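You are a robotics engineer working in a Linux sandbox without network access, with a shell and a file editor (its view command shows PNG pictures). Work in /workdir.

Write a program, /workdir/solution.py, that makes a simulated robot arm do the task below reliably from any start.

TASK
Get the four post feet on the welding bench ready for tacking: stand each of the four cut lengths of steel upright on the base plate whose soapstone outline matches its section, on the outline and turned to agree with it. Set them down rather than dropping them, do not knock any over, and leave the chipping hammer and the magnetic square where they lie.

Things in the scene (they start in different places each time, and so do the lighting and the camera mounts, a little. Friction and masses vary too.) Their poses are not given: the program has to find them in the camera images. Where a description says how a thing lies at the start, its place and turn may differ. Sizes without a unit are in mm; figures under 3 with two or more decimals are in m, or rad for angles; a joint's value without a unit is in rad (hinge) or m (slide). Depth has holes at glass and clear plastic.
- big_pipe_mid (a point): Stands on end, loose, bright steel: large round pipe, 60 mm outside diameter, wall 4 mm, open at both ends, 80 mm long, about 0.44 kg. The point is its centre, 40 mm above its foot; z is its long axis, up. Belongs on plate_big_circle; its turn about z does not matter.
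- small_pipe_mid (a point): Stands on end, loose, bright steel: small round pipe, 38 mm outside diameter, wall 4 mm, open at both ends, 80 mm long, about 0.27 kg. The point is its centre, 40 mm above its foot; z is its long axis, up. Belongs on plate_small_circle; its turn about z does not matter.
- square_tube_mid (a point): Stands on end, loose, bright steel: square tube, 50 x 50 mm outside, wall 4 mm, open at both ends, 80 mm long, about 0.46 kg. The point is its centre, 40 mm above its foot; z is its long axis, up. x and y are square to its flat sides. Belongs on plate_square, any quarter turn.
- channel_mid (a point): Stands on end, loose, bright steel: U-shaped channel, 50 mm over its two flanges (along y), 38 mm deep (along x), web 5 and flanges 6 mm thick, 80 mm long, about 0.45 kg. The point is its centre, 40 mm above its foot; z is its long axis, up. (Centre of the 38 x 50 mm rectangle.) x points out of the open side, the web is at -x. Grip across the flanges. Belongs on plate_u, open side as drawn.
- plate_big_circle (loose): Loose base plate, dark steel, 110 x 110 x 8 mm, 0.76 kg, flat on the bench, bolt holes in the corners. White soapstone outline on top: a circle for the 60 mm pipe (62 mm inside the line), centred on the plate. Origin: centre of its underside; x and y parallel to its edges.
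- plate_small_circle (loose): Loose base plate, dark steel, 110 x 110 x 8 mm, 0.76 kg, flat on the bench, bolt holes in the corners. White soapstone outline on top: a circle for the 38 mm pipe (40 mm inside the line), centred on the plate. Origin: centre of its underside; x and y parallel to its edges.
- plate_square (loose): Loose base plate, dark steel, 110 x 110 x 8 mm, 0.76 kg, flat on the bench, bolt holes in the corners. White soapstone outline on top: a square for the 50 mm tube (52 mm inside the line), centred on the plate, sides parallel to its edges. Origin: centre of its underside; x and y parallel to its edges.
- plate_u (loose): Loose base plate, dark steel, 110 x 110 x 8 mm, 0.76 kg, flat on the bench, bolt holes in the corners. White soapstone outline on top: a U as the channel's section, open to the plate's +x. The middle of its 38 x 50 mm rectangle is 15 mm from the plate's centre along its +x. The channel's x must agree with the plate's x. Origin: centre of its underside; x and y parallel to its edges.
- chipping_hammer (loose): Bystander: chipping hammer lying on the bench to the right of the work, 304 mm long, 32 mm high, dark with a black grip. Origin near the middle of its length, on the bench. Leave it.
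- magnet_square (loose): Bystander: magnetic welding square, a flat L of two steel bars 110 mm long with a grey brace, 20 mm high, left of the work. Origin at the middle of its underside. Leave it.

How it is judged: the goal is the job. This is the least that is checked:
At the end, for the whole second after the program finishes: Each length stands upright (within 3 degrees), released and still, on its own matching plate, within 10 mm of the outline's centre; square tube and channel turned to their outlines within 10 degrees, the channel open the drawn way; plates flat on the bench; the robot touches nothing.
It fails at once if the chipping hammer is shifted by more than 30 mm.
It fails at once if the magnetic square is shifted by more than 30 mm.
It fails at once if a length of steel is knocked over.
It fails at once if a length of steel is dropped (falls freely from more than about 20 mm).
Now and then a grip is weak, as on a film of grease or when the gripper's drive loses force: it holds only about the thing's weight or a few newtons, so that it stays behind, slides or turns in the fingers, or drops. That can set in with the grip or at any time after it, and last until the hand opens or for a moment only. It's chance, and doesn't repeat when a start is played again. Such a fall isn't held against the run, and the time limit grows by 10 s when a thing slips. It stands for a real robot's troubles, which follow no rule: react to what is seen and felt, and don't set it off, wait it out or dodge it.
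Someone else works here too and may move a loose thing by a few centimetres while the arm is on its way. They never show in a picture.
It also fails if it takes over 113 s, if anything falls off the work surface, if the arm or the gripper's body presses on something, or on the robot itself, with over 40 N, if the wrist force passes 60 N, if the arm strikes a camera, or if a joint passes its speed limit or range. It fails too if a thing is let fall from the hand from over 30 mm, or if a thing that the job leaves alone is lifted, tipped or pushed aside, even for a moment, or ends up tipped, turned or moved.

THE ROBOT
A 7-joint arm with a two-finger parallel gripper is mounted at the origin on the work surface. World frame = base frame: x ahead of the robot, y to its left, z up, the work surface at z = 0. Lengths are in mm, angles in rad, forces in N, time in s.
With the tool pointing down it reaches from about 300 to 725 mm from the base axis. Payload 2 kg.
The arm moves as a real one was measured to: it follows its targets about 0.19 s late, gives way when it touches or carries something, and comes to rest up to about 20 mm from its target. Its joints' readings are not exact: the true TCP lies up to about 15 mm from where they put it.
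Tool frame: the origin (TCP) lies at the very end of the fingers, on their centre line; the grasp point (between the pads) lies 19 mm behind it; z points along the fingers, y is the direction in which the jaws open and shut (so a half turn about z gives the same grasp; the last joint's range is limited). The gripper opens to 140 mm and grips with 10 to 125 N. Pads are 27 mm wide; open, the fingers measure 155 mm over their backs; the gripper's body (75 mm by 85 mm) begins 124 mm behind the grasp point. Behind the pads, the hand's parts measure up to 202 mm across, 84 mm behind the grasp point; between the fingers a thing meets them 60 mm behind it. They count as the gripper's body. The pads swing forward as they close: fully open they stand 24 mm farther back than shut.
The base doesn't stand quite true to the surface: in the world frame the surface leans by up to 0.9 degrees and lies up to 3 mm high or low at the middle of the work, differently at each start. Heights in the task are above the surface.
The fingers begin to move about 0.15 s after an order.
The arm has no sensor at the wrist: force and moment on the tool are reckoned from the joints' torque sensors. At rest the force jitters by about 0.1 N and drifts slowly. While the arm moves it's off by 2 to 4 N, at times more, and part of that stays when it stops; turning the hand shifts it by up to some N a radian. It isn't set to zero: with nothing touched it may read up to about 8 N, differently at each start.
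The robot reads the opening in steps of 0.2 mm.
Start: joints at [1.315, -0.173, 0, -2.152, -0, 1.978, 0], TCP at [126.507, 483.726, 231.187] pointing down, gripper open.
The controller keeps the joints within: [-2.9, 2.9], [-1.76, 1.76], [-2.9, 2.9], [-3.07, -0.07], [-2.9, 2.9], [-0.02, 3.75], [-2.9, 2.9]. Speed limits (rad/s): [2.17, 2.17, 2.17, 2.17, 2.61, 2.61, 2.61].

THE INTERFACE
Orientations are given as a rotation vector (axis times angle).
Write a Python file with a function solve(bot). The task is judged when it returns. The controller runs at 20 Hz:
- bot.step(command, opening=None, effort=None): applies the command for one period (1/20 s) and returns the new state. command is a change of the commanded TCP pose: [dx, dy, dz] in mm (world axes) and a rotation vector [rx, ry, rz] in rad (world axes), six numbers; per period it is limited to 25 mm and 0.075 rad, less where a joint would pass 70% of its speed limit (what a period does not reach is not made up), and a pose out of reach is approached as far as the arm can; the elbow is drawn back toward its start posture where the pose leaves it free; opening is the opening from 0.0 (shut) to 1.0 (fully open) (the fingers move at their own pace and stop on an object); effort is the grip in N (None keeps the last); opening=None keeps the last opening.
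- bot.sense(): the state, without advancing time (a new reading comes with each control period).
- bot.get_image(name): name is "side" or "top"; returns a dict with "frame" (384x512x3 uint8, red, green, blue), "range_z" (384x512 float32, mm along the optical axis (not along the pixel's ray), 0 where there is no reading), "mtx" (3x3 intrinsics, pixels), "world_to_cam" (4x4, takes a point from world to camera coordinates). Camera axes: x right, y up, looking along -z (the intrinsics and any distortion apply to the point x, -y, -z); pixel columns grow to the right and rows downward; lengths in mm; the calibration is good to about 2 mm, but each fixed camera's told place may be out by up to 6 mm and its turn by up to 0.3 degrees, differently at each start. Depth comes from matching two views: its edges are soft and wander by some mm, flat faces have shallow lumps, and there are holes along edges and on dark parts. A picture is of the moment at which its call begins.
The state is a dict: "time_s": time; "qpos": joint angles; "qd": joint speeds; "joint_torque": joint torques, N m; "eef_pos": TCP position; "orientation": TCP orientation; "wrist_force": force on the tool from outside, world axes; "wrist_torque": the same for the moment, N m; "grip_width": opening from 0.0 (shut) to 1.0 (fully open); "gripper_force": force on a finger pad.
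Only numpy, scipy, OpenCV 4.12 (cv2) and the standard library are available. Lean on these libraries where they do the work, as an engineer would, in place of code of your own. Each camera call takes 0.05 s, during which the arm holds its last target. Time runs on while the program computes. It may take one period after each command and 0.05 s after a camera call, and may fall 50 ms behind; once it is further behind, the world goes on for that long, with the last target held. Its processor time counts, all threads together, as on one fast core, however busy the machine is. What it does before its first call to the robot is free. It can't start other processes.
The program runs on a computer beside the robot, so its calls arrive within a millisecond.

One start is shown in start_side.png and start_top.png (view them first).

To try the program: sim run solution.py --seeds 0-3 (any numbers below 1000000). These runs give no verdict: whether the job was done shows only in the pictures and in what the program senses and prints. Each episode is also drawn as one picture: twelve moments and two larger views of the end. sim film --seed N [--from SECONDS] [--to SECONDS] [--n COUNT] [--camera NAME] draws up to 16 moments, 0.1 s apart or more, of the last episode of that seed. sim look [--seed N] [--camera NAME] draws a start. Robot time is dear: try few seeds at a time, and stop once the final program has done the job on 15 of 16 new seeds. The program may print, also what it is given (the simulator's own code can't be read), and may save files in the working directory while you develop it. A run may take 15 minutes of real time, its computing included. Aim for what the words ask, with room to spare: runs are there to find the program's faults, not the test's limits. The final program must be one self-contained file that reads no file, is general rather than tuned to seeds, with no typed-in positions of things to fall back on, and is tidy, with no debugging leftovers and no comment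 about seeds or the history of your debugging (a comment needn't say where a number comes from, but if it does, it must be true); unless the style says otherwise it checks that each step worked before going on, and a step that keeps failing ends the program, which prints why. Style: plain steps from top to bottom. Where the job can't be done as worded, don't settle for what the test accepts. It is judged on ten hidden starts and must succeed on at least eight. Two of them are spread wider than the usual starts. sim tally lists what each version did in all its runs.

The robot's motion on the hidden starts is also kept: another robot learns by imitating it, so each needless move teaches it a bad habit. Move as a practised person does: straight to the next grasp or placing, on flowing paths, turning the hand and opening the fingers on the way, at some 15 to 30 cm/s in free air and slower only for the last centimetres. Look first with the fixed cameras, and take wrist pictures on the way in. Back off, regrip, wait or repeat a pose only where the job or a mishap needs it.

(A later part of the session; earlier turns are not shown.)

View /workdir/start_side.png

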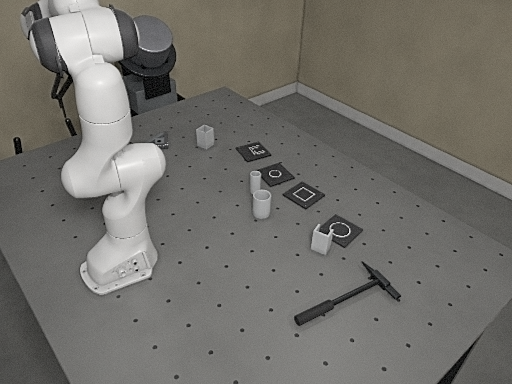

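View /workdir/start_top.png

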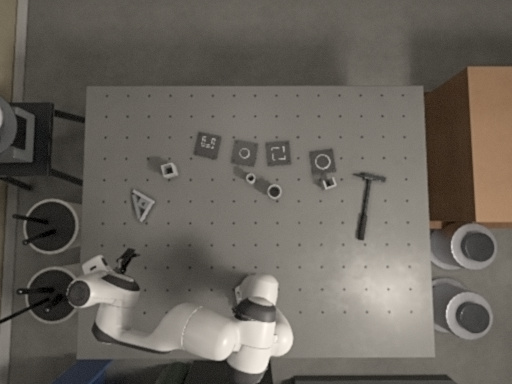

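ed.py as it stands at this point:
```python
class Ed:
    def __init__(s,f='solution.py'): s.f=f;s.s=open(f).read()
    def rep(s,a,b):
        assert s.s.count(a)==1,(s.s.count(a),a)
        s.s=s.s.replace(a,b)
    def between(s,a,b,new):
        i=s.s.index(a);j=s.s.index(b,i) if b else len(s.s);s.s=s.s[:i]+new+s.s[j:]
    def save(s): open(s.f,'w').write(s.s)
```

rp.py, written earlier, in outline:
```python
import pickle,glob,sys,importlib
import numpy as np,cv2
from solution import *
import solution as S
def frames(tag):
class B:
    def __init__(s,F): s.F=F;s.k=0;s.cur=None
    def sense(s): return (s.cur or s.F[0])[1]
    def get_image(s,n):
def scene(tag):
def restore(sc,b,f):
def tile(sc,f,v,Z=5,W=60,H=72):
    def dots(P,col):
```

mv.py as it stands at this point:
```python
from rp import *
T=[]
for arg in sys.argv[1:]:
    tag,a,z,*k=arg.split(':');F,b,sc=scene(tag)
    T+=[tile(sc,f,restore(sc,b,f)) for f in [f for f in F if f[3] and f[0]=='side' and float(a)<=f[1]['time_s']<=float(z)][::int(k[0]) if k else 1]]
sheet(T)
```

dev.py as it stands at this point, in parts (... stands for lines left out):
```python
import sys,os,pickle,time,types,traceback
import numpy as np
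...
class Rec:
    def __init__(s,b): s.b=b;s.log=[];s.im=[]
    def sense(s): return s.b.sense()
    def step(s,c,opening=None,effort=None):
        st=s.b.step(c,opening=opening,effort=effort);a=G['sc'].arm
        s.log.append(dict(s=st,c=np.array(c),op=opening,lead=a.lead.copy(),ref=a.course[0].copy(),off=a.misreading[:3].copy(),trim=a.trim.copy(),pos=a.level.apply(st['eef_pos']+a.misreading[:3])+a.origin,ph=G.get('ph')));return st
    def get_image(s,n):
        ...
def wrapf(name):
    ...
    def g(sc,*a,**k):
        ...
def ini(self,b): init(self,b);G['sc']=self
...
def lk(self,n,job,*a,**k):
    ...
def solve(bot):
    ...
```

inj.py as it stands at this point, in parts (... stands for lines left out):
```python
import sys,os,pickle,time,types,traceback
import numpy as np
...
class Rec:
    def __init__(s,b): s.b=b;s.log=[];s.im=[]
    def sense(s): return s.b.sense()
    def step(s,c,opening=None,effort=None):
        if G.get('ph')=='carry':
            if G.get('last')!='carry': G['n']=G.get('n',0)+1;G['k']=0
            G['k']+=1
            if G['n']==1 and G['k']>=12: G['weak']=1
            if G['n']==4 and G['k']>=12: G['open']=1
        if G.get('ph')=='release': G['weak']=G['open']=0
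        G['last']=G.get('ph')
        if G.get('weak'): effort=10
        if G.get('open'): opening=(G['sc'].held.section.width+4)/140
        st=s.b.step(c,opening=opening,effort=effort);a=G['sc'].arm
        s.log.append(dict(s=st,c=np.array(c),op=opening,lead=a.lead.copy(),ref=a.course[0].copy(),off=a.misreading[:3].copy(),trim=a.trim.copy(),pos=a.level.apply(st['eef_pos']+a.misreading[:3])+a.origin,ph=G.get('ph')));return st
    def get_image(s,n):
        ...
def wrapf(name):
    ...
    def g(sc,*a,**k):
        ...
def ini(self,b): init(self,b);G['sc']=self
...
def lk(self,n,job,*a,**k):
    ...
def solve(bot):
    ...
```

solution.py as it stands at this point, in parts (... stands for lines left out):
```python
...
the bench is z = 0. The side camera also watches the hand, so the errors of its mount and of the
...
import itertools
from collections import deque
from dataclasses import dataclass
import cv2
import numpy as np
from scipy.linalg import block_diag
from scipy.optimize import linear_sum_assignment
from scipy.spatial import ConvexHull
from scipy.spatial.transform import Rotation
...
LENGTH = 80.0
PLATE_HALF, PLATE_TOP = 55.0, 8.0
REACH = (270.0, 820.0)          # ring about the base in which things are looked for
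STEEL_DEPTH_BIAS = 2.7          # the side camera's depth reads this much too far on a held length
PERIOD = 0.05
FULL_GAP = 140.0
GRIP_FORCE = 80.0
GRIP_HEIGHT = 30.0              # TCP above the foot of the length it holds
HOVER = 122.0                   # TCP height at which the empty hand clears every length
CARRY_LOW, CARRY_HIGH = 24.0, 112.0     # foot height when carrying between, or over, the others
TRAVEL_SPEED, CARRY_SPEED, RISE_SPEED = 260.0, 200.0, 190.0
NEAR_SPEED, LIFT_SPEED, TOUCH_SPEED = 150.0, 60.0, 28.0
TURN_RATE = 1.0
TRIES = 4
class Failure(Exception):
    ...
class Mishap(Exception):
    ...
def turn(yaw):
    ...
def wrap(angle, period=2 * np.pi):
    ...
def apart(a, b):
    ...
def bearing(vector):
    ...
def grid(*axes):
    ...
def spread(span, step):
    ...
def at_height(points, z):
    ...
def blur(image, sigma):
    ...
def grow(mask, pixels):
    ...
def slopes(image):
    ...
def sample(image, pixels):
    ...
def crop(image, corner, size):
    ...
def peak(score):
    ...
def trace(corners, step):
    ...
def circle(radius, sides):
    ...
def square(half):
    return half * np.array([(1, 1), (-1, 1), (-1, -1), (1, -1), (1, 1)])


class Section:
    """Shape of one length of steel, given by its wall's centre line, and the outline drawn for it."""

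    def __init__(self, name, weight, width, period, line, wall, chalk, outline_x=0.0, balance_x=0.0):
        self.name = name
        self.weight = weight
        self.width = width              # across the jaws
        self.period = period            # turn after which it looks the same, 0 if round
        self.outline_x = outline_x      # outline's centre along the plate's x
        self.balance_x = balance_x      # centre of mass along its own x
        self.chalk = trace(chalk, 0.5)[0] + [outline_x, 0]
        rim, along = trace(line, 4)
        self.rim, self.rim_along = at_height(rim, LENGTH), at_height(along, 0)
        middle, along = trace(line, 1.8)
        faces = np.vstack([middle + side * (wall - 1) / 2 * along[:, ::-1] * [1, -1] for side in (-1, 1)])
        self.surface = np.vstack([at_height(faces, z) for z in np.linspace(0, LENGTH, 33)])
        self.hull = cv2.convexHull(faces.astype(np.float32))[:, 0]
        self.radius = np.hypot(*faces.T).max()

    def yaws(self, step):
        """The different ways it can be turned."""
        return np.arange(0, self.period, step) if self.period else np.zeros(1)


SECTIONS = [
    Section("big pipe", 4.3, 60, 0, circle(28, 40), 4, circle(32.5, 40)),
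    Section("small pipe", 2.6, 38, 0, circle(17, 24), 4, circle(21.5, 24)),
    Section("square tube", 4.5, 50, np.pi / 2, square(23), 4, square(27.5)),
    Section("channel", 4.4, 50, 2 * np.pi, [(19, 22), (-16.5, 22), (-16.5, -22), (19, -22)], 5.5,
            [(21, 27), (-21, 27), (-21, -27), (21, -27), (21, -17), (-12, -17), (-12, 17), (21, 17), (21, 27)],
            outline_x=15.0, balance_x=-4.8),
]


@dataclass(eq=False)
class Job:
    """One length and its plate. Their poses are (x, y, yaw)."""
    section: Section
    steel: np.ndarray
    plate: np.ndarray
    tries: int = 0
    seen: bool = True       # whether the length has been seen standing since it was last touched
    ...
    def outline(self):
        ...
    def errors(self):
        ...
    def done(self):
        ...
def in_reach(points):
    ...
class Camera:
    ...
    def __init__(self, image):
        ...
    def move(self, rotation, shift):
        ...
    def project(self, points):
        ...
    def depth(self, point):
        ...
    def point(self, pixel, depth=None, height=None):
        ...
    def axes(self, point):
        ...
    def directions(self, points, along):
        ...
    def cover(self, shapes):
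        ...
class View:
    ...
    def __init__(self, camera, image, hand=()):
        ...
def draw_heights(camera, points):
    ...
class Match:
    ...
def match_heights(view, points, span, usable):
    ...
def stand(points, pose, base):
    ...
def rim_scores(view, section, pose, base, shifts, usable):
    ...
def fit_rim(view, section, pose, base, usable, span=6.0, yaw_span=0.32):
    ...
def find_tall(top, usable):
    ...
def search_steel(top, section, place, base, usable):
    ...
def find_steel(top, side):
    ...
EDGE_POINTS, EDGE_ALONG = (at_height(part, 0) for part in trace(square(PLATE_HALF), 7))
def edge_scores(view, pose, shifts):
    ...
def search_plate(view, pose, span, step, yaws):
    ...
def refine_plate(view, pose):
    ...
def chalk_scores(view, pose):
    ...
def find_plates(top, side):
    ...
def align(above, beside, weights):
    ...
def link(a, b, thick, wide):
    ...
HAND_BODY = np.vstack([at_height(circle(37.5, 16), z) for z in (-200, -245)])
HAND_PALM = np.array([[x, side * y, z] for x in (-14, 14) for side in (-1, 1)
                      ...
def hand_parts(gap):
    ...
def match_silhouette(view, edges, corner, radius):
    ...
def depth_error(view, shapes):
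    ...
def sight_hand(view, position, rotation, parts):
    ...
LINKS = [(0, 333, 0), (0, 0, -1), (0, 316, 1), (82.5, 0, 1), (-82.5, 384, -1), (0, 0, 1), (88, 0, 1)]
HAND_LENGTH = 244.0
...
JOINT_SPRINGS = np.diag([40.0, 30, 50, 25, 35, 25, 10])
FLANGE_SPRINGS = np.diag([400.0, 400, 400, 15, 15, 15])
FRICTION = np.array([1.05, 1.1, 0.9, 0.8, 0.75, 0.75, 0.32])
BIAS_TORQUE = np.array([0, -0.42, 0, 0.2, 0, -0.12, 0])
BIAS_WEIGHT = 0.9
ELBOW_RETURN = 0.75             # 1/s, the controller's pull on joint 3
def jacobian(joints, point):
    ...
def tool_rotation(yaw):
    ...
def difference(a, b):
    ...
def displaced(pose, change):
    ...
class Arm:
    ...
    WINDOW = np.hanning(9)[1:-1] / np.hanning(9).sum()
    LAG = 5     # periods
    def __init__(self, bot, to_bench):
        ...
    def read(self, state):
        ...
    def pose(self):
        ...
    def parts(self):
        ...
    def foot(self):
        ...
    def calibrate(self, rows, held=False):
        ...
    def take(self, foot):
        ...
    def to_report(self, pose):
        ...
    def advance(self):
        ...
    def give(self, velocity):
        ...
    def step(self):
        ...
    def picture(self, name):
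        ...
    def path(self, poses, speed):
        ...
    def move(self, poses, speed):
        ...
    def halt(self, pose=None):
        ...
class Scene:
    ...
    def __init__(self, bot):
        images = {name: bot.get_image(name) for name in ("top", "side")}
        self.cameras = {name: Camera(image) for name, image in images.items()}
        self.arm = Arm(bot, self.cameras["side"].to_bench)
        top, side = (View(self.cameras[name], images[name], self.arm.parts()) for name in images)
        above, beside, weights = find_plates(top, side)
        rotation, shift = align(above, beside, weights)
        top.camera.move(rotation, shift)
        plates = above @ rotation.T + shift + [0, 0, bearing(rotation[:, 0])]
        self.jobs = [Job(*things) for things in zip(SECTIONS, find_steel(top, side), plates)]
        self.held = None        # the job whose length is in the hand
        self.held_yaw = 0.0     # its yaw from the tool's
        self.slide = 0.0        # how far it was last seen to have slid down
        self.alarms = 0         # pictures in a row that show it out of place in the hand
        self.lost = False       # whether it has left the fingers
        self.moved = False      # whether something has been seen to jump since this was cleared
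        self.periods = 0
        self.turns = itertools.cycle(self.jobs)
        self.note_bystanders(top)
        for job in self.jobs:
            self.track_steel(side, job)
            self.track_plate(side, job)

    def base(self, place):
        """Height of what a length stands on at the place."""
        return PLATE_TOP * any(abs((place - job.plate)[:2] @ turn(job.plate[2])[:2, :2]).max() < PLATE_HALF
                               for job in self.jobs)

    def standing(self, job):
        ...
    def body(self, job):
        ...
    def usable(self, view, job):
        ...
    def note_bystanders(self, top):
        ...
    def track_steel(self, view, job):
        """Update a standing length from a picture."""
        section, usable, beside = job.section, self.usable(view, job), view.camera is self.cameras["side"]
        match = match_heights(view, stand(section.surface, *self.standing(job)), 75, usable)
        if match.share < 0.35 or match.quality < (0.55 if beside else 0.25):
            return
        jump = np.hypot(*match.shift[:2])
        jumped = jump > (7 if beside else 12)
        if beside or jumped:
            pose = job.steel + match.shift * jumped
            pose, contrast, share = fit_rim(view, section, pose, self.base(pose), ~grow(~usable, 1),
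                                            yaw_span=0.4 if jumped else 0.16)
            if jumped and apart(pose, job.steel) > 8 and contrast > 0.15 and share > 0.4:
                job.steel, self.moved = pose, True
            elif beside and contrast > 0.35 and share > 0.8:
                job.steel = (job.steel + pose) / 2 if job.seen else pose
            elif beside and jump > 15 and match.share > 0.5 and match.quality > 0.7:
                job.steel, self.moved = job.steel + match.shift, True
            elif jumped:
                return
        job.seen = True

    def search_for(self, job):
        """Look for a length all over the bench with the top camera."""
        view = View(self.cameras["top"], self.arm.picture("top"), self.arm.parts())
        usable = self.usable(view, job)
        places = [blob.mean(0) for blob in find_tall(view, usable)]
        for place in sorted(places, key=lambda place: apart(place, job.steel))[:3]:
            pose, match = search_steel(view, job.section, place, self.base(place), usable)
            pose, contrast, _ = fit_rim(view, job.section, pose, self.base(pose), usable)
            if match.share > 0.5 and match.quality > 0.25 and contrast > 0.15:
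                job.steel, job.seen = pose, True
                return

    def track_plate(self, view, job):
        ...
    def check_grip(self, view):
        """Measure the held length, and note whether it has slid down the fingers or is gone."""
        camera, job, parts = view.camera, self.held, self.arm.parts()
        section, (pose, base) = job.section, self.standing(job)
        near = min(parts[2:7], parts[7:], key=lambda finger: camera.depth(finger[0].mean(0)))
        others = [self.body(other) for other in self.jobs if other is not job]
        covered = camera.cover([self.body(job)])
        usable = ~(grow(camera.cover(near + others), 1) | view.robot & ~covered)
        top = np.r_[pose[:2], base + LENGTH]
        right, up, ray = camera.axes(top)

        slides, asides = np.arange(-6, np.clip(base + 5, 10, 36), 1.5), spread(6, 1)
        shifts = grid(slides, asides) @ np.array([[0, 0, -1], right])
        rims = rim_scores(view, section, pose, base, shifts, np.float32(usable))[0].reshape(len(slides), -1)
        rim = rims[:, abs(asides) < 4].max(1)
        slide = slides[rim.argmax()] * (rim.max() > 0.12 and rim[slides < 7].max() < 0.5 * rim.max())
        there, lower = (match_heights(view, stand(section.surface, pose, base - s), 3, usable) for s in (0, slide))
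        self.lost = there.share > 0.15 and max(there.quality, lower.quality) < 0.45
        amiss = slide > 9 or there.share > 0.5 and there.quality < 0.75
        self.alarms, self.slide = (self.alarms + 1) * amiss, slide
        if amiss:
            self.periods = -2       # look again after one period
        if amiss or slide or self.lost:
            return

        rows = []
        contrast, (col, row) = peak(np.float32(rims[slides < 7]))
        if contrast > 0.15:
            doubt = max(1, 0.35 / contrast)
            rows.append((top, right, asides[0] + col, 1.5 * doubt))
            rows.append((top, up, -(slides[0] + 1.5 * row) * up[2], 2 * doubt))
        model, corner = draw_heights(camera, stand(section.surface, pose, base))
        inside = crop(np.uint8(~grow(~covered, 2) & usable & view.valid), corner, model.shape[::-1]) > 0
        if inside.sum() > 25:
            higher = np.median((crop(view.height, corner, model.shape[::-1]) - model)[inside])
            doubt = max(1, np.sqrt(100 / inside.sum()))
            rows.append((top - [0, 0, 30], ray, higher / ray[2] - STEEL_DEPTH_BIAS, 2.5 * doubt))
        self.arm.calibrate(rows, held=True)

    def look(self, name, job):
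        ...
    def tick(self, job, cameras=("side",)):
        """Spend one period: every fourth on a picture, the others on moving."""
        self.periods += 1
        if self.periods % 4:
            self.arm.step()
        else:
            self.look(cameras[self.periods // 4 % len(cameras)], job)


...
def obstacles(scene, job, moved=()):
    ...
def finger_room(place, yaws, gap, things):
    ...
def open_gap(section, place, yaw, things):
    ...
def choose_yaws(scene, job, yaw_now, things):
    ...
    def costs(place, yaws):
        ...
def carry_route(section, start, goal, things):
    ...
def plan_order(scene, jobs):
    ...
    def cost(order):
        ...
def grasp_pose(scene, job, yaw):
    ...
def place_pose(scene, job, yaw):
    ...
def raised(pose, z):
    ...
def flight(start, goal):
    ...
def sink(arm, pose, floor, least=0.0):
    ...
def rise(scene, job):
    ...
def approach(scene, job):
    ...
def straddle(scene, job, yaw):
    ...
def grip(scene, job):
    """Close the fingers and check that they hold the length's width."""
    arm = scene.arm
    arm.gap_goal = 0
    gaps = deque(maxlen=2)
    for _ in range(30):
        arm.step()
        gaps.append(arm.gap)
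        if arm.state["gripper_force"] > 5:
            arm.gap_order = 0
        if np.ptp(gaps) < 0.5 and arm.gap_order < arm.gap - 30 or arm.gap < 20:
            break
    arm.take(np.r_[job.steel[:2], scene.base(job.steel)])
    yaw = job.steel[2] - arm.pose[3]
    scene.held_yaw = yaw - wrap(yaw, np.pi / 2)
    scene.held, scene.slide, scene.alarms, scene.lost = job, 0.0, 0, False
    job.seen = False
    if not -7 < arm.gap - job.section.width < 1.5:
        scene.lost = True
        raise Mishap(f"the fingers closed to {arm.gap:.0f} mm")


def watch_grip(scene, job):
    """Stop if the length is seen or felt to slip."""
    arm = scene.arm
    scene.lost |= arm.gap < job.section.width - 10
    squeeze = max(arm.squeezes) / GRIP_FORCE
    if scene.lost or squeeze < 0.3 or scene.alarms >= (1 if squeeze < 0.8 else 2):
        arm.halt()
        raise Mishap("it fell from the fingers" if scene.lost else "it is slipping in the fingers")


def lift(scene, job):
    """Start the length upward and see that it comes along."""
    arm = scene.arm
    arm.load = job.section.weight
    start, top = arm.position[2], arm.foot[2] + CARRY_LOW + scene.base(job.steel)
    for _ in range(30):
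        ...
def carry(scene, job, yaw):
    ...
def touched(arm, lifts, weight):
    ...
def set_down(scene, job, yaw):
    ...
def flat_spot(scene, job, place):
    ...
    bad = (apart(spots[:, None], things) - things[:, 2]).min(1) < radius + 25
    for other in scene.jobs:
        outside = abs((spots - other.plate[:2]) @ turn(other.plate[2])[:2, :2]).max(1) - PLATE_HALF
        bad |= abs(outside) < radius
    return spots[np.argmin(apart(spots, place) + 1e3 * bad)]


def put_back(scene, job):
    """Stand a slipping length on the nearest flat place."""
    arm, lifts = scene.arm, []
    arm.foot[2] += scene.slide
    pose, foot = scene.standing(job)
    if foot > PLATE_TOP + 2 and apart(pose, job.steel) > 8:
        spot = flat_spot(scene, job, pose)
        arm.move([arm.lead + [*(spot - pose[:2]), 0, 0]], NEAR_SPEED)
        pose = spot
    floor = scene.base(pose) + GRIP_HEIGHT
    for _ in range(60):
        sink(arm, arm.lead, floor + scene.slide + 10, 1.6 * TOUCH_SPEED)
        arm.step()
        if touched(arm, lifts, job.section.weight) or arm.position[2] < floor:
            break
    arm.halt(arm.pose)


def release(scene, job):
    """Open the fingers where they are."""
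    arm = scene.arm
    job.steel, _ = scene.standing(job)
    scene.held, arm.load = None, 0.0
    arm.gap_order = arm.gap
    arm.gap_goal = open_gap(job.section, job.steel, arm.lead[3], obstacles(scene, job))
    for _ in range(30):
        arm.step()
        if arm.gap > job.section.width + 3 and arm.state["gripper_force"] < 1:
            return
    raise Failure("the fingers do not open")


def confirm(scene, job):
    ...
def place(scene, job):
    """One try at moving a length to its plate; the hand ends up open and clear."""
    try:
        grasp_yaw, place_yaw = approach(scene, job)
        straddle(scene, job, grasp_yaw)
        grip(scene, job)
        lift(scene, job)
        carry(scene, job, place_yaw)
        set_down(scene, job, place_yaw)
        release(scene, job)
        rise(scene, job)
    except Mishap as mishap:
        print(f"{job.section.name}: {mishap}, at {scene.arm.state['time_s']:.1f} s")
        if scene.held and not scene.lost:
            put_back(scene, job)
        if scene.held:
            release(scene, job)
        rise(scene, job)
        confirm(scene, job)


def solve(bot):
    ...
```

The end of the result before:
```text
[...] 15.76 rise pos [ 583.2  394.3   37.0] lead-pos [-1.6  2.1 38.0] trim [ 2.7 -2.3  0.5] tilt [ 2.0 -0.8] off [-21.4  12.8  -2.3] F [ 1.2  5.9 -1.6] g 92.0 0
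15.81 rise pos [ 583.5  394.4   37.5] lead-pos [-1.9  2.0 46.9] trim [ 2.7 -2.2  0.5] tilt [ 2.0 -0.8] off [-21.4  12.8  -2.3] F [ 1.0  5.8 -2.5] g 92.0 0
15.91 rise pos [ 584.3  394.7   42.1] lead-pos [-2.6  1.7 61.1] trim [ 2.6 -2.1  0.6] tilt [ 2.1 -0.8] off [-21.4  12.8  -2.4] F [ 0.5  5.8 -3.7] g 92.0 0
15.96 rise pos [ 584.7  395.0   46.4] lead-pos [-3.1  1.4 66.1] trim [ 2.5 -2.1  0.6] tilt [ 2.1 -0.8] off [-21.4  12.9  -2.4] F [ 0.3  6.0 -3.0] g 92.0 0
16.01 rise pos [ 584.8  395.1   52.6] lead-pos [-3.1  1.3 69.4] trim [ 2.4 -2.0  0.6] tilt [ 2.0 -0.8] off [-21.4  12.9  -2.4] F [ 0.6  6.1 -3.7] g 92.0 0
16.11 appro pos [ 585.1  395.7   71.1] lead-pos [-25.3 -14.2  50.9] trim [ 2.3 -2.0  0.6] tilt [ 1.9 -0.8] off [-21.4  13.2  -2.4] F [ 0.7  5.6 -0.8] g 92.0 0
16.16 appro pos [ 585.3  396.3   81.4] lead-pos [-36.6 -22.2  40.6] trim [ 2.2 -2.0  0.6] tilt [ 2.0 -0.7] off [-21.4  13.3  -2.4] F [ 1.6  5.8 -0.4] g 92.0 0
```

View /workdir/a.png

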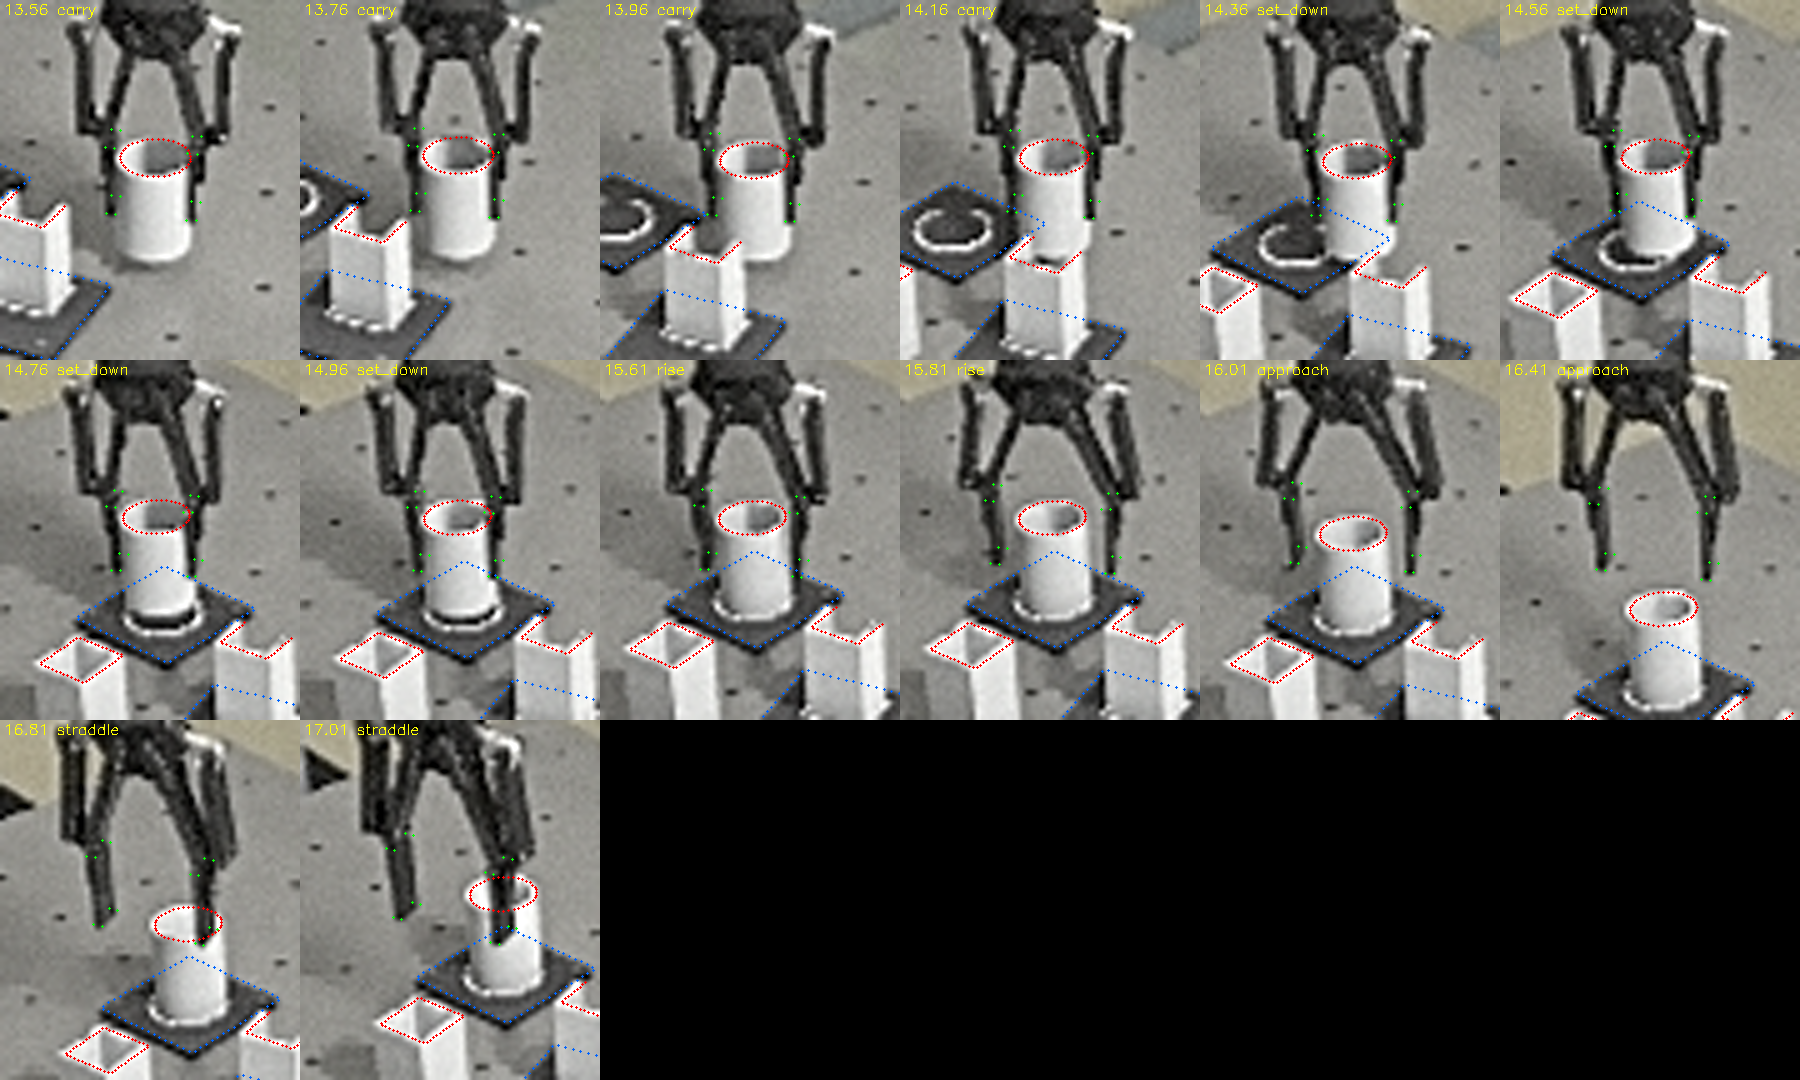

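```bash
cd /workdir && cat > e2.py <<'EOF'
from ed import Ed
e=Ed()
e.rep('abs((place - job.plate)[:2] @ turn','abs((place[:2] - job.plate[:2]) @ turn')
e.between('        there, lower = (match','        self.alarms, self.slide','''        there = match_heights(view, stand(section.surface, pose, base), 3, usable)
        amiss = slide > 9 or there.share > 0.25 and there.quality < (0.75 if there.share > 0.5 else 0.45)
''')
e.rep('if amiss or slide or self.lost:','if amiss or slide:')
e.rep('''        self.lost = False       # whether it has left the fingers
''','')
e.rep('and note whether it has slid down the fingers or is gone.','and note whether it has slid down the fingers.')
e.between('    arm.take(np.r_[job.steel','def lift(','''    job.seen = False
    if not -7 < arm.gap - job.section.width < 1.5:
        raise Mishap(f"the fingers closed to {arm.gap:.0f} mm")
    arm.take(np.r_[job.steel[:2], scene.base(job.steel)])
    yaw = job.steel[2] - arm.pose[3]
    scene.held, scene.held_yaw = job, yaw - wrap(yaw, np.pi / 2)
    scene.slide, scene.alarms = 0.0, 0


def dropped(arm, job):
    return arm.gap < job.section.width - 10


def watch_grip(scene, job):
    """Stop if the length is felt or seen to slip; the pads' force sags when it slides."""
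    arm = scene.arm
    if dropped(arm, job) or max(arm.squeezes) < 0.8 * GRIP_FORCE or scene.alarms >= 2:
        arm.halt()
        raise Mishap("it slipped in the fingers")


''')
e.between('def put_back','def release','''def put_back(scene, job):
    """Stand a slipping length on the nearest flat place, unless it has left the fingers."""
    arm, lifts = scene.arm, []
    for _ in range(3):
        arm.step()
    scene.look("side", job)
    if dropped(arm, job):
        return
    arm.foot[2] += scene.slide
    spot = scene.standing(job)[0][:2]
    if apart(spot, job.steel) > 8:
        start, spot = spot, flat_spot(scene, job, spot)
        arm.move([arm.lead + [*(spot - start), 0, 0]], NEAR_SPEED / 2)
    floor = scene.base(spot) + GRIP_HEIGHT
    for _ in range(60):
        sink(arm, arm.lead, floor + scene.slide + 10, 1.6 * TOUCH_SPEED)
        arm.step()
        if touched(arm, lifts, job.section.weight) or arm.position[2] < floor or dropped(arm, job):
            break
    arm.halt(arm.pose)


''')
e.rep('''        if scene.held and not scene.lost:
            put_back(scene, job)
        if scene.held:
            release(scene, job)
''','''        if scene.held:
            put_back(scene, job)
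        release(scene, job)
''')
e.rep('''        arm.step()
        if arm.position[2] > start + 11:
''','''        arm.step()
        if arm.position[2] > start + 11:
''')
e.save()
s=open('dev.py').read()
s=s.replace("        st=s.b.step(c,opening","""        if G.get('ph')=='carry':
            if G.get('last')!='carry': G['n']=G.get('n',0)+1;G['k']=0
            G['k']+=1
            if G['n']==1 and G['k']>=11: G['weak']=1
            if G['n']==3 and G['k']==16: G['open']=6
        if G.get('ph')=='release': G['weak']=0
        G['last']=G.get('ph')
        if G.get('weak'): G['sc'].alarms=2
        if G.get('open'): opening=(G['sc'].held.section.width+2)/140;G['open']-=1
        if G.get('ph')=='confirm' and G['n']==1 and not G.get('blind'): G['blind']=1
        st=s.b.step(c,opening""")
s+='''
ts=S.Scene.track_steel
def t2(self,v,j):
    if G.get('n')==1 and G.get('ph') in('rise','confirm') and not j.seen: return
    ts(self,v,j)
S.Scene.track_steel=t2
'''
open('inj.py','w').write(s)
EOF
python3 e2.py && grep -n "lost" solution.py; sim run inj.py --seeds 13
```

```text
seed 13: ran (49.03 s, 0.48 s of it while the program computed)
  peaks (forces smoothed over 0.04 s; joint_speed as a share of its limit): {'wrist_N': 9.4, 'joint_speed': 0.45}; upsets: ['big_pipe was moved 32 mm at 7.9 s']
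  printed:
    channel: it slipped in the fingers, at 4.7 s
    channel  appr@0.1  stra@1.8  grip@2.8 gap 48.6 inh [ 5.3 30.6] lift@3.3  carr@3.9  put_@4.7  rele@5.7  rise@5.9 
      JUMP 9.41 top big pipe steel [-17.6 -25.6] dyaw 0.00 tcp dist 127 z 121 approach
    channel  conf@6.4  appr@9.2  stra@10.8  grip@11.7 gap 50.6 inh [ 5.2 32. ] lift@12.2  carr@12.9  set_@13.7 foot [-0.   0.9  7.6] rele@15.2  rise@15.4 
    square tube: it slipped in the fingers, at 20.2 s
    square tube  appr@15.8  stra@16.5  grip@17.7 gap 48.6 inh [ 0.5 29.7] lift@18.3  carr@18.9  put_@20.2  rele@20.9  rise@21.1 
    square tube  conf@21.4  appr@21.4  stra@21.5  grip@22.4 gap 48.8 inh [-0.2 30.8] lift@22.9  carr@23.5  set_@25.1 foot [ 0.7 -0.5  8.3] rele@26.2  rise@26.4 
    small pipe  appr@26.8  stra@27.4  grip@28.3 gap 35.9 inh [ 0.7 30.7] lift@28.8  carr@29.4  set_@31.7 foot [ 0.2 -1.6  8.1] rele@32.8  rise@33.0 
    big pipe  appr@33.4  stra@34.1  grip@35.1 gap 58.3 inh [ 0.1 30.8] lift@35.6  carr@36.2  set_@37.1 foot [0.4 0.1 7.5] rele@38.5  rise@38.7 
    channel  conf@39.7  conf@39.7  conf@39.7  conf@39.7  appr@39.7  stra@41.2  grip@42.1 gap 48.6 inh [ 6.3 30.7] lift@42.6  carr@43.2  set_@43.4 foot [ 1.  -0.8  8. ] rele@44.5  rise@44.7 
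    big pipe: 1.2 mm and 0.0 degrees from its outline
    small pipe: 1.9 mm and 0.0 degrees from its outline
    square tube: 2.3 mm and 1.3 degrees from its outline
    channel: 3.2 mm and 1.5 degrees from its outline
    end 45.7083  conf@45.7  conf@45.7  conf@45.7  conf@45.7  [-0.2  0.6  0.6 -0.1  1.2 -0.6 -0. ] minforce 1.6110803559422493
    CHECK top  | [-3.   2.5] 0deg c0.66 | [ 1.  -1.5] 0deg c0.71 | [1. 6.] -1deg c0.59 | [ 3.5 -1.5] 0deg c0.69
    CHECK side  | [1.  0.5] 0deg c0.77 | [ 2.  -0.5] 0deg c0.78 | [2.5 1. ] -1deg c0.77 | [ 3.  -0.5] 1deg c0.75
    15281_1827
seed 13 drawn, picture: /workdir/pics/film_22_13.png
1 run
```

```bash
cd /workdir && python3 - <<'EOF'
from rp import *
F=frames('1827')
for n,s,im,x in F:
    if x and (5.5<s['time_s']<13 or 15<s['time_s']<17.5): 
        R=Rotation.from_rotvec(s['orientation']).as_matrix()
        print('%.1f'%s['time_s'],n,x['ph'],x['jobs'][3][0],x['jobs'][3][1],'%.2f'%bearing(R[:,0]),x['seen'][3])
EOF
python3 mv.py 1827:9.8:12.9:2 1827:14.5:16.3:2 1827:19.8:22.3:1
```

View /workdir/a.png

```text
6.0 side rise [498.1  299.32   0.15] [640.27 258.21   0.16] 0.16 False
6.2 side rise [498.1  299.32   0.15] [640.06 258.     0.15] 0.16 False
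6.4 side rise [498.1  299.32   0.15] [639.83 258.     0.15] 0.16 False
6.6 side confirm [498.1  299.32   0.15] [639.61 258.     0.15] 0.16 False
6.8 side confirm [498.1  299.32   0.15] [639.82 258.     0.15] 0.16 False
7.0 side confirm [498.1  299.32   0.15] [639.82 258.22   0.15] 0.16 False
7.2 side confirm [498.1  299.32   0.15] [639.82 258.     0.15] 0.15 False
9.2 top confirm [498.1  299.32   0.15] [639.61 258.     0.15] -0.54 False
9.4 top approach [498.48 299.79   0.18] [639.61 258.     0.15] -0.54 True
9.6 side approach [498.48 299.79   0.18] [639.61 258.     0.15] -0.52 True
9.8 top approach [498.98 301.04   0.17] [639.61 258.     0.15] -0.45 True
10.0 side approach [498.98 301.04   0.17] [639.61 258.     0.15] -0.35 True
10.2 top approach [498.98 301.79   0.16] [639.8  257.56   0.14] -0.25 True
10.4 side approach [498.98 301.79   0.16] [639.8  257.56   0.14] -0.15 True
10.6 top approach [498.98 302.04   0.17] [639.8  257.56   0.14] -0.06 True
10.8 side straddle [498.98 302.04   0.17] [639.8  257.56   0.14] 0.04 True
11.0 side straddle [498.98 302.29   0.16] [640.21 256.39   0.15] 0.13 True
11.2 side straddle [498.48 303.04   0.11] [640.43 257.1    0.15] 0.17 True
11.4 side straddle [500.48 303.04   0.  ] [640.43 257.6    0.15] 0.15 True
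11.6 side straddle [500.48 303.04   0.  ] [640.43 258.1    0.16] 0.07 True
12.9 side lift [500.48 303.04   0.  ] [640.21 258.1    0.16] 0.01 False
15.5 side rise [654.35 261.41   0.16] [639.56 258.13   0.16] 0.17 False
15.7 side rise [654.35 261.41   0.16] [639.21 258.28   0.16] 0.17 True
15.9 side approach [654.35 261.41   0.16] [639.21 258.45   0.16] 0.17 True
16.1 top approach [654.35 261.41   0.16] [639.37 258.77   0.17] 0.18 True
16.3 side approach [654.35 261.41   0.16] [639.37 258.77   0.17] 0.28 True
16.5 side straddle [656.1  262.66   0.26] [639.37 258.77   0.17] 0.40 True
16.7 side straddle [655.6  262.41   0.33] [639.37 258.77   0.17] 0.54 True
16.9 side straddle [655.6  262.41   0.33] [639.37 258.77   0.17] 0.67 True
17.1 side straddle [655.6  262.16   0.31] [639.37 258.77   0.17] 0.71 True
17.3 side straddle [655.6  262.16   0.31] [639.37 258.77   0.17] 0.71 True
```

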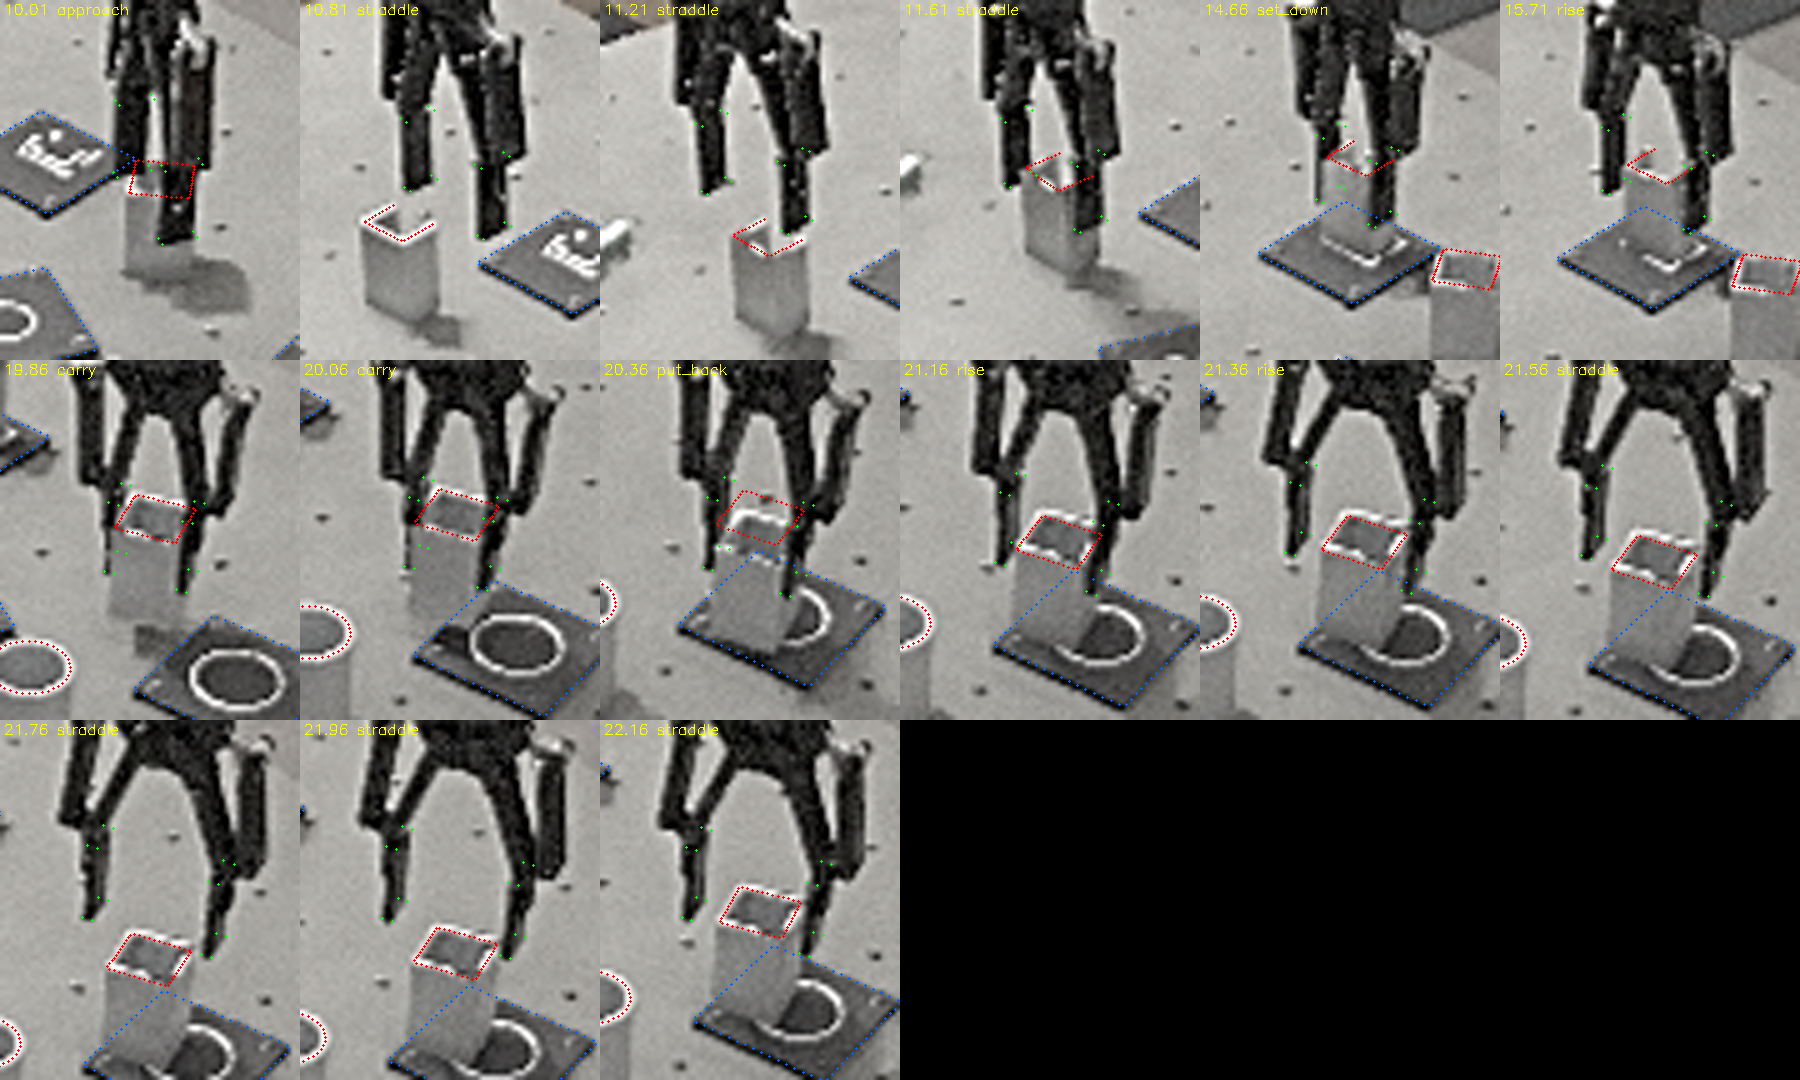

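```bash
cd /workdir && cat > t10.py <<'EOF'
from rp import *
import os
from multiprocessing import Pool
def run(tag):
    F,b,sc=scene(tag);seg={};k=[0]*4;last=[None]*4
    for f in F:
        if not f[3] or f[0]!='side' or f[3]['ph']=='check': continue
        v=restore(sc,b,f)
        for i,j in enumerate(sc.jobs):
            if j is sc.held: last[i]=None;continue
            if last[i] is None or apart(last[i],j.steel)>9: k[i]+=1;last[i]=j.steel.copy()
            q,c,sh=fit_rim(v,j.section,j.steel,sc.base(j.steel),~grow(~sc.usable(v,j),1),yaw_span=.16)
            seg.setdefault((i,k[i]),[]).append([*q,c,sh,apart(sc.arm.position,j.steel),sc.arm.position[2],i])
    out=[]
    for s in seg.values():
        s=np.array(s);g=(s[:,4]>.8)&(s[:,5]>150)&(s[:,3]>.45)
        if g.sum()<3: continue
        m=np.median(s[g],0);out.append(np.c_[apart(s,m),np.degrees(abs(s[:,2]-m[2])),s[:,3:],s[:,3]/m[3]])
    return np.vstack(out)
if __name__=='__main__':
    with Pool(4) as P: R=np.vstack(P.map(run,sorted(os.listdir('runs'))))
    np.save('t10.npy',R);R=R[R[:,3]>.8]
    for lo,hi in((0,15),(15,50),(50,100),(100,150),(150,900)):
        for a,z in((.2,.35),(.35,.45),(.45,.55),(.55,.65),(.65,1)):
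            r=R[(R[:,4]>=lo)&(R[:,4]<hi)&(R[:,2]>=a)&(R[:,2]<z)];y=r[r[:,6]>=2]
            if len(y): print(lo,hi,a,z,len(r),'pos',np.percentile(r[:,0],[50,90,100]),'yaw',np.percentile(y[:,1],[50,90,100]))
EOF
OMP_NUM_THREADS=1 python3 t10.py
```

```text
0 15 0.2 0.35 6 pos [3.96 6.98 7.04] yaw [ 7.73 10.72 12.  ]
0 15 0.35 0.45 19 pos [2.3  4.84 7.15] yaw [ 4.94 11.59 15.76]
0 15 0.45 0.55 32 pos [1.07 1.68 3.52] yaw [ 4.58  8.71 10.31]
0 15 0.55 0.65 58 pos [1.02 1.82 2.46] yaw [0.64 3.34 5.3 ]
0 15 0.65 1 81 pos [0.4  1.27 1.9 ] yaw [1.36 3.01 3.01]
15 50 0.35 0.45 2 pos [2.31 3.36 3.62] yaw [0.43 0.43 0.43]
15 50 0.45 0.55 5 pos [1.25 2.4  2.7 ] yaw [1.43 2.23 2.44]
15 50 0.55 0.65 16 pos [0.79 1.83 2.3 ] yaw [1.86 5.57 6.73]
15 50 0.65 1 34 pos [0.39 0.77 1.03] yaw [0.72 2.03 2.86]
50 100 0.2 0.35 1 pos [2.15 2.15 2.15] yaw [0.14 0.14 0.14]
50 100 0.35 0.45 2 pos [3.58 4.84 5.15] yaw [5.16 5.16 5.16]
50 100 0.45 0.55 6 pos [1.03 1.97 2.83] yaw [2.54 4.46 4.94]
50 100 0.55 0.65 27 pos [0.56 1.51 2.9 ] yaw [0.72 3.35 3.94]
50 100 0.65 1 63 pos [0.4  1.11 1.93] yaw [0.72 3.65 4.23]
100 150 0.2 0.35 16 pos [2.12 3.77 4.07] yaw [3.01 6.5  7.02]
100 150 0.35 0.45 12 pos [1.51 4.73 6.25] yaw [3.72 5.73 6.02]
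100 150 0.45 0.55 21 pos [1.07 2.38 5.94] yaw [1.93 5.59 8.74]
100 150 0.55 0.65 71 pos [0.5  1.46 2.55] yaw [1.   3.51 6.16]
100 150 0.65 1 220 pos [0.25 0.79 1.77] yaw [0.29 2.58 6.59]
150 900 0.2 0.35 41 pos [1.41 3.75 4.26] yaw [1.72 4.21 5.59]
150 900 0.35 0.45 62 pos [1.64 4.06 4.28] yaw [2.44 4.6  9.88]
150 900 0.45 0.55 141 pos [0.75 2.3  3.69] yaw [2.08 7.1  9.74]
150 900 0.55 0.65 729 pos [0.25 1.31 4.3 ] yaw [ 0.57  2.42 11.32]
150 900 0.65 1 2468 pos [0.25 0.56 3.48] yaw [ 0.    1.43 10.46]
```

```bash
cd /workdir && cat > e3.py <<'EOF'
from ed import Ed
e=Ed()
e.rep('''    seen: bool = True ''','''    trust: float = 0.1      # how many good pictures the length's pose is worth
    seen: bool = True ''')
e.between('            if jumped and apart(pose','            elif jumped:','''            trust = (contrast / 0.7) ** 6       # a rim in shadow is easily mistaken
            if jumped and apart(pose, job.steel) > 8 and contrast > 0.15 and share > 0.4:
                job.steel, job.trust, self.moved = pose, min(trust, 0.3), True
            elif beside and contrast > 0.3 and share > 0.75:
                job.trust = min(job.trust, 4) + trust
                job.steel = job.steel + (pose - job.steel) * trust / job.trust
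            elif beside and jump > 15 and match.share > 0.5 and match.quality > 0.7:
                job.steel, job.trust, self.moved = job.steel + match.shift, 0.0, True
''')
e.rep('job.steel, job.seen = pose, True','job.steel, job.trust, job.seen = pose, 0.1, True')
e.rep('''    job.seen = False
''','''    job.trust, job.seen = 0.2, False
''')
e.save()
EOF
python3 e3.py; sed -n '/def track_steel/,/def search_for/p' solution.py; sim run dev.py --seeds 14-17
```

```text
    def track_steel(self, view, job):
        """Update a standing length from a picture."""
        section, usable, beside = job.section, self.usable(view, job), view.camera is self.cameras["side"]
        match = match_heights(view, stand(section.surface, *self.standing(job)), 75, usable)
        if match.share < 0.35 or match.quality < (0.55 if beside else 0.25):
            return
        jump = np.hypot(*match.shift[:2])
        jumped = jump > (7 if beside else 12)
        if beside or jumped:
            pose = job.steel + match.shift * jumped
            pose, contrast, share = fit_rim(view, section, pose, self.base(pose), ~grow(~usable, 1),
                                            yaw_span=0.4 if jumped else 0.16)
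            trust = (contrast / 0.7) ** 6       # a rim in shadow is easily mistaken
            if jumped and apart(pose, job.steel) > 8 and contrast > 0.15 and share > 0.4:
                job.steel, job.trust, self.moved = pose, min(trust, 0.3), True
            elif beside and contrast > 0.3 and share > 0.75:
                job.trust = min(job.trust, 4) + trust
                job.steel = job.steel + (pose - job.steel) * trust / job.trust
            elif beside and jump > 15 and match.share > 0.5 and match.quality > 0.7:
                job.steel, job.trust, self.moved = job.steel + match.shift, 0.0, True
            elif jumped:
                return
        job.seen = True

    def search_for(self, job):
seed 14: ran (34.72 s, 0.42 s of it while the program computed)
  peaks (forces smoothed over 0.04 s; joint_speed as a share of its limit): {'wrist_N': 8.77, 'joint_speed': 0.47}
  printed:
    square tube  appr@0.1  stra@2.0  grip@3.0 gap 48.6 inh [ 0.5 30. ] lift@3.5  carr@4.1  set_@7.7 foot [0.8 1.5 5.9] rele@9.4  rise@9.6 
    big pipe  appr@10.0  stra@11.0  grip@12.0 gap 57.4 inh [-0.1 34.2] lift@12.6  carr@13.3  set_@15.2 foot [-1.6 -0.3  8.4] rele@16.6  rise@16.8 
    small pipe  appr@17.1  stra@17.9  grip@18.9 gap 36.4 inh [ 1.1 31.2] lift@19.4  carr@20.0  set_@22.7 foot [-0.3  0.8  8.5] rele@23.8  rise@24.0 
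    channel  appr@24.5  stra@25.4  grip@26.3 gap 48.6 inh [ 4.6 31. ] lift@26.8  carr@27.5  set_@29.0 foot [0.8 1.4 9.3] rele@30.1  rise@30.3 
    big pipe: 2.4 mm and 0.0 degrees from its outline
    small pipe: 1.9 mm and 0.0 degrees from its outline
    square tube: 1.7 mm and 2.1 degrees from its outline
    channel: 4.4 mm and 4.5 degrees from its outline
    end 31.325  conf@31.3  conf@31.3  conf@31.3  conf@31.3  [ 0.4  0.2  0.1 -0.   0.9 -1.1  0. ] minforce 78.5667161424135
    CHECK top  | [-2.5  1.5] 0deg c0.73 | [ 2.5 -3.5] 0deg c0.68 | [0. 1.] 0deg c0.67 | [-3.5  0.5] 1deg c0.68
    CHECK side  | [-1.5  2.5] 0deg c0.71 | [0.  0.5] 0deg c0.73 | [1. 1.] -3deg c0.76 | [-0.5  3. ] 2deg c0.70
    15440_9483
seed 15: ran (38.16 s, 0.46 s of it while the program computed)
  peaks (forces smoothed over 0.04 s; joint_speed as a share of its limit): {'wrist_N': 6.93, 'joint_speed': 0.48}
  printed:
    channel: it slipped in the fingers, at 4.6 s
    channel  appr@0.1  stra@2.5  grip@3.5 gap 48.6 inh [ 5.1 30.1] lift@4.0  put_@4.6  rele@5.7  rise@5.9 
    channel  conf@6.4  appr@6.4  stra@6.5  grip@7.5 gap 48.6 inh [ 7.  29.2] lift@8.0  carr@8.6  set_@9.7 foot [ 0.2 -1.   9.3] rele@11.0  rise@11.2 
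    square tube  appr@11.6  stra@12.5  grip@14.1 gap 48.6 inh [ 3.1 29.1] lift@14.6  carr@15.2  set_@16.1 foot [-0.2 -2.5  8.5] rele@17.3  rise@17.5 
    big pipe  appr@17.9  stra@18.9  grip@19.9 gap 57.0 inh [ 1.2 30.2] lift@20.4  carr@21.0  set_@21.8 foot [ 0.9 -0.4  7.5] rele@22.8  rise@23.0 
    small pipe  appr@23.5  stra@24.3  grip@25.2 gap 34.8 inh [ 1.2 30.5] lift@25.8  carr@26.4  set_@30.9 foot [ 2.   2.4 10.1] rele@32.4  rise@32.6 
    big pipe: 1.9 mm and 0.0 degrees from its outline
    small pipe: 3.5 mm and 0.0 degrees from its outline
    square tube: 1.9 mm and 1.0 degrees from its outline
    channel: 0.1 mm and 1.7 degrees from its outline
    end 33.6583  conf@33.6  conf@33.6  conf@33.6  conf@33.6  [ 0.4  0.  -0.2 -0.1  1.6 -1.1 -0. ] minforce 18.060280792415142
    CHECK top  | [-2.5 -5. ] 0deg c0.69 | [3.5 3.5] 0deg c0.65 | [-1.   0.5] 1deg c0.68 | [ 1.  -0.5] 1deg c0.66
    CHECK side  | [ 1. -2.] 0deg c0.70 | [2.5 5. ] 0deg c0.77 | [ 0.5 -0.5] 0deg c0.77 | [ 2.5 -1. ] 0deg c0.70
    15495_9484
seed 16: ran (39.46 s, 0.46 s of it while the program computed)
  peaks (forces smoothed over 0.04 s; joint_speed as a share of its limit): {'wrist_N': 7.15, 'joint_speed': 0.44}; upsets: ['big_pipe was moved 20 mm at 3.2 s']
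  printed:
      JUMP 3.40 side big pipe steel [18.9 -4.4] dyaw 0.00 tcp dist 223 z 101 straddle
    square tube  appr@0.1  stra@2.9  grip@3.8 gap 48.6 inh [-1.1 30.4] lift@4.3  carr@5.0  set_@7.1 foot [1.9 0.9 9.2] rele@8.1  rise@8.3 
    channel  appr@8.7  stra@11.3  grip@12.3 gap 48.6 inh [ 5.1 30. ] lift@12.8  carr@13.4  set_@14.6 foot [3.9 0.7 9.1] rele@16.1  rise@16.2 
    small pipe  appr@16.6  stra@17.4  grip@18.4 gap 34.8 inh [-2.  32.7] lift@18.9  carr@19.6  set_@22.1 foot [ 1.6 -0.6  7.8] rele@23.2  rise@23.4 
    big pipe: it slipped in the fingers, at 27.5 s
    big pipe  appr@23.9  stra@25.4  grip@26.4 gap 58.1 inh [-0.1 32.8] lift@26.9  put_@27.5  rele@28.7  rise@28.9 
    big pipe  conf@29.4  appr@29.4  stra@29.4  grip@30.3 gap 57.0 inh [ 1.1 28.6] lift@30.9  carr@31.4  set_@34.0 foot [ 0.5 -1.1  7.3] rele@35.1  rise@35.3 
    big pipe: 2.8 mm and 0.0 degrees from its outline
    small pipe: 2.9 mm and 0.0 degrees from its outline
    square tube: 2.5 mm and 4.3 degrees from its outline
    channel: 6.4 mm and 0.0 degrees from its outline
    end 36.35  conf@36.4  conf@36.4  conf@36.4  conf@36.4  [ 0.7 -0.  -0.1 -0.2  0.9 -1.2 -0. ] minforce 17.440275835397188
    CHECK top  | [ 0.  -4.5] 0deg c0.62 | [ 2. -3.] 0deg c0.69 | [ 2.5 -1. ] -2deg c0.57 | [ 7.5 -0.5] -1deg c0.70
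    CHECK side  | [ 0.  -2.5] 0deg c0.59 | [ 2.5 -2. ] 0deg c0.65 | [0.5 0. ] -3deg c0.53 | [6.5 1. ] 0deg c0.68
    15467_9486
seed 17: ran (31.45 s, 0.45 s of it while the program computed)
  peaks (forces smoothed over 0.04 s; joint_speed as a share of its limit): {'wrist_N': 8.25, 'joint_speed': 0.46}
  printed:
    big pipe  appr@0.1  stra@2.0  grip@3.0 gap 58.3 inh [-0.4 30.8] lift@3.5  carr@4.1  set_@4.8 foot [0.1 1.2 7.6] rele@5.9  rise@6.1 
    square tube  appr@6.5  stra@7.7  grip@8.6 gap 48.4 inh [ 0.2 32.2] lift@9.1  carr@9.7  set_@10.7 foot [-0.1 -1.3  6.7] rele@11.9  rise@12.1 
    small pipe  appr@12.5  stra@13.9  grip@14.8 gap 35.3 inh [-1.5 30.3] lift@15.4  carr@16.0  set_@16.8 foot [-0.8 -0.5  7.5] rele@17.9  rise@18.1 
    channel  appr@18.5  stra@20.6  grip@21.6 gap 48.6 inh [ 5.9 30. ] lift@22.1  carr@22.7  set_@24.9 foot [-0.9 -1.5  8.7] rele@26.2  rise@26.4 
    big pipe: 2.6 mm and 0.0 degrees from its outline
    small pipe: 0.8 mm and 0.0 degrees from its outline
    square tube: 3.3 mm and 1.6 degrees from its outline
    channel: 1.0 mm and 0.2 degrees from its outline
    end 27.4417  conf@27.4  conf@27.4  conf@27.4  conf@27.4  [ 0.4  0.2 -0.1  0.1  1.4 -1.1 -0. ] minforce 78.4684220186773
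    CHECK top  | [-2.5  0.5] 0deg c0.72 | [-2.  0.] 0deg c0.69 | [-3.5 -5.5] 1deg c0.64 | [-3.5  2.5] 1deg c0.58
    CHECK side  | [0. 3.] 0deg c0.71 | [ 0. -2.] 0deg c0.78 | [-1.5 -2.5] 5deg c0.70 | [1.5 0. ] 1deg c0.73
    15424_9489
seed 14 drawn, picture: /workdir/pics/film_26_14.png
seed 15 drawn, picture: /workdir/pics/film_26_15.png
seed 16 drawn, picture: /workdir/pics/film_26_16.png
seed 17 drawn, picture: /workdir/pics/film_26_17.png
4 run
```

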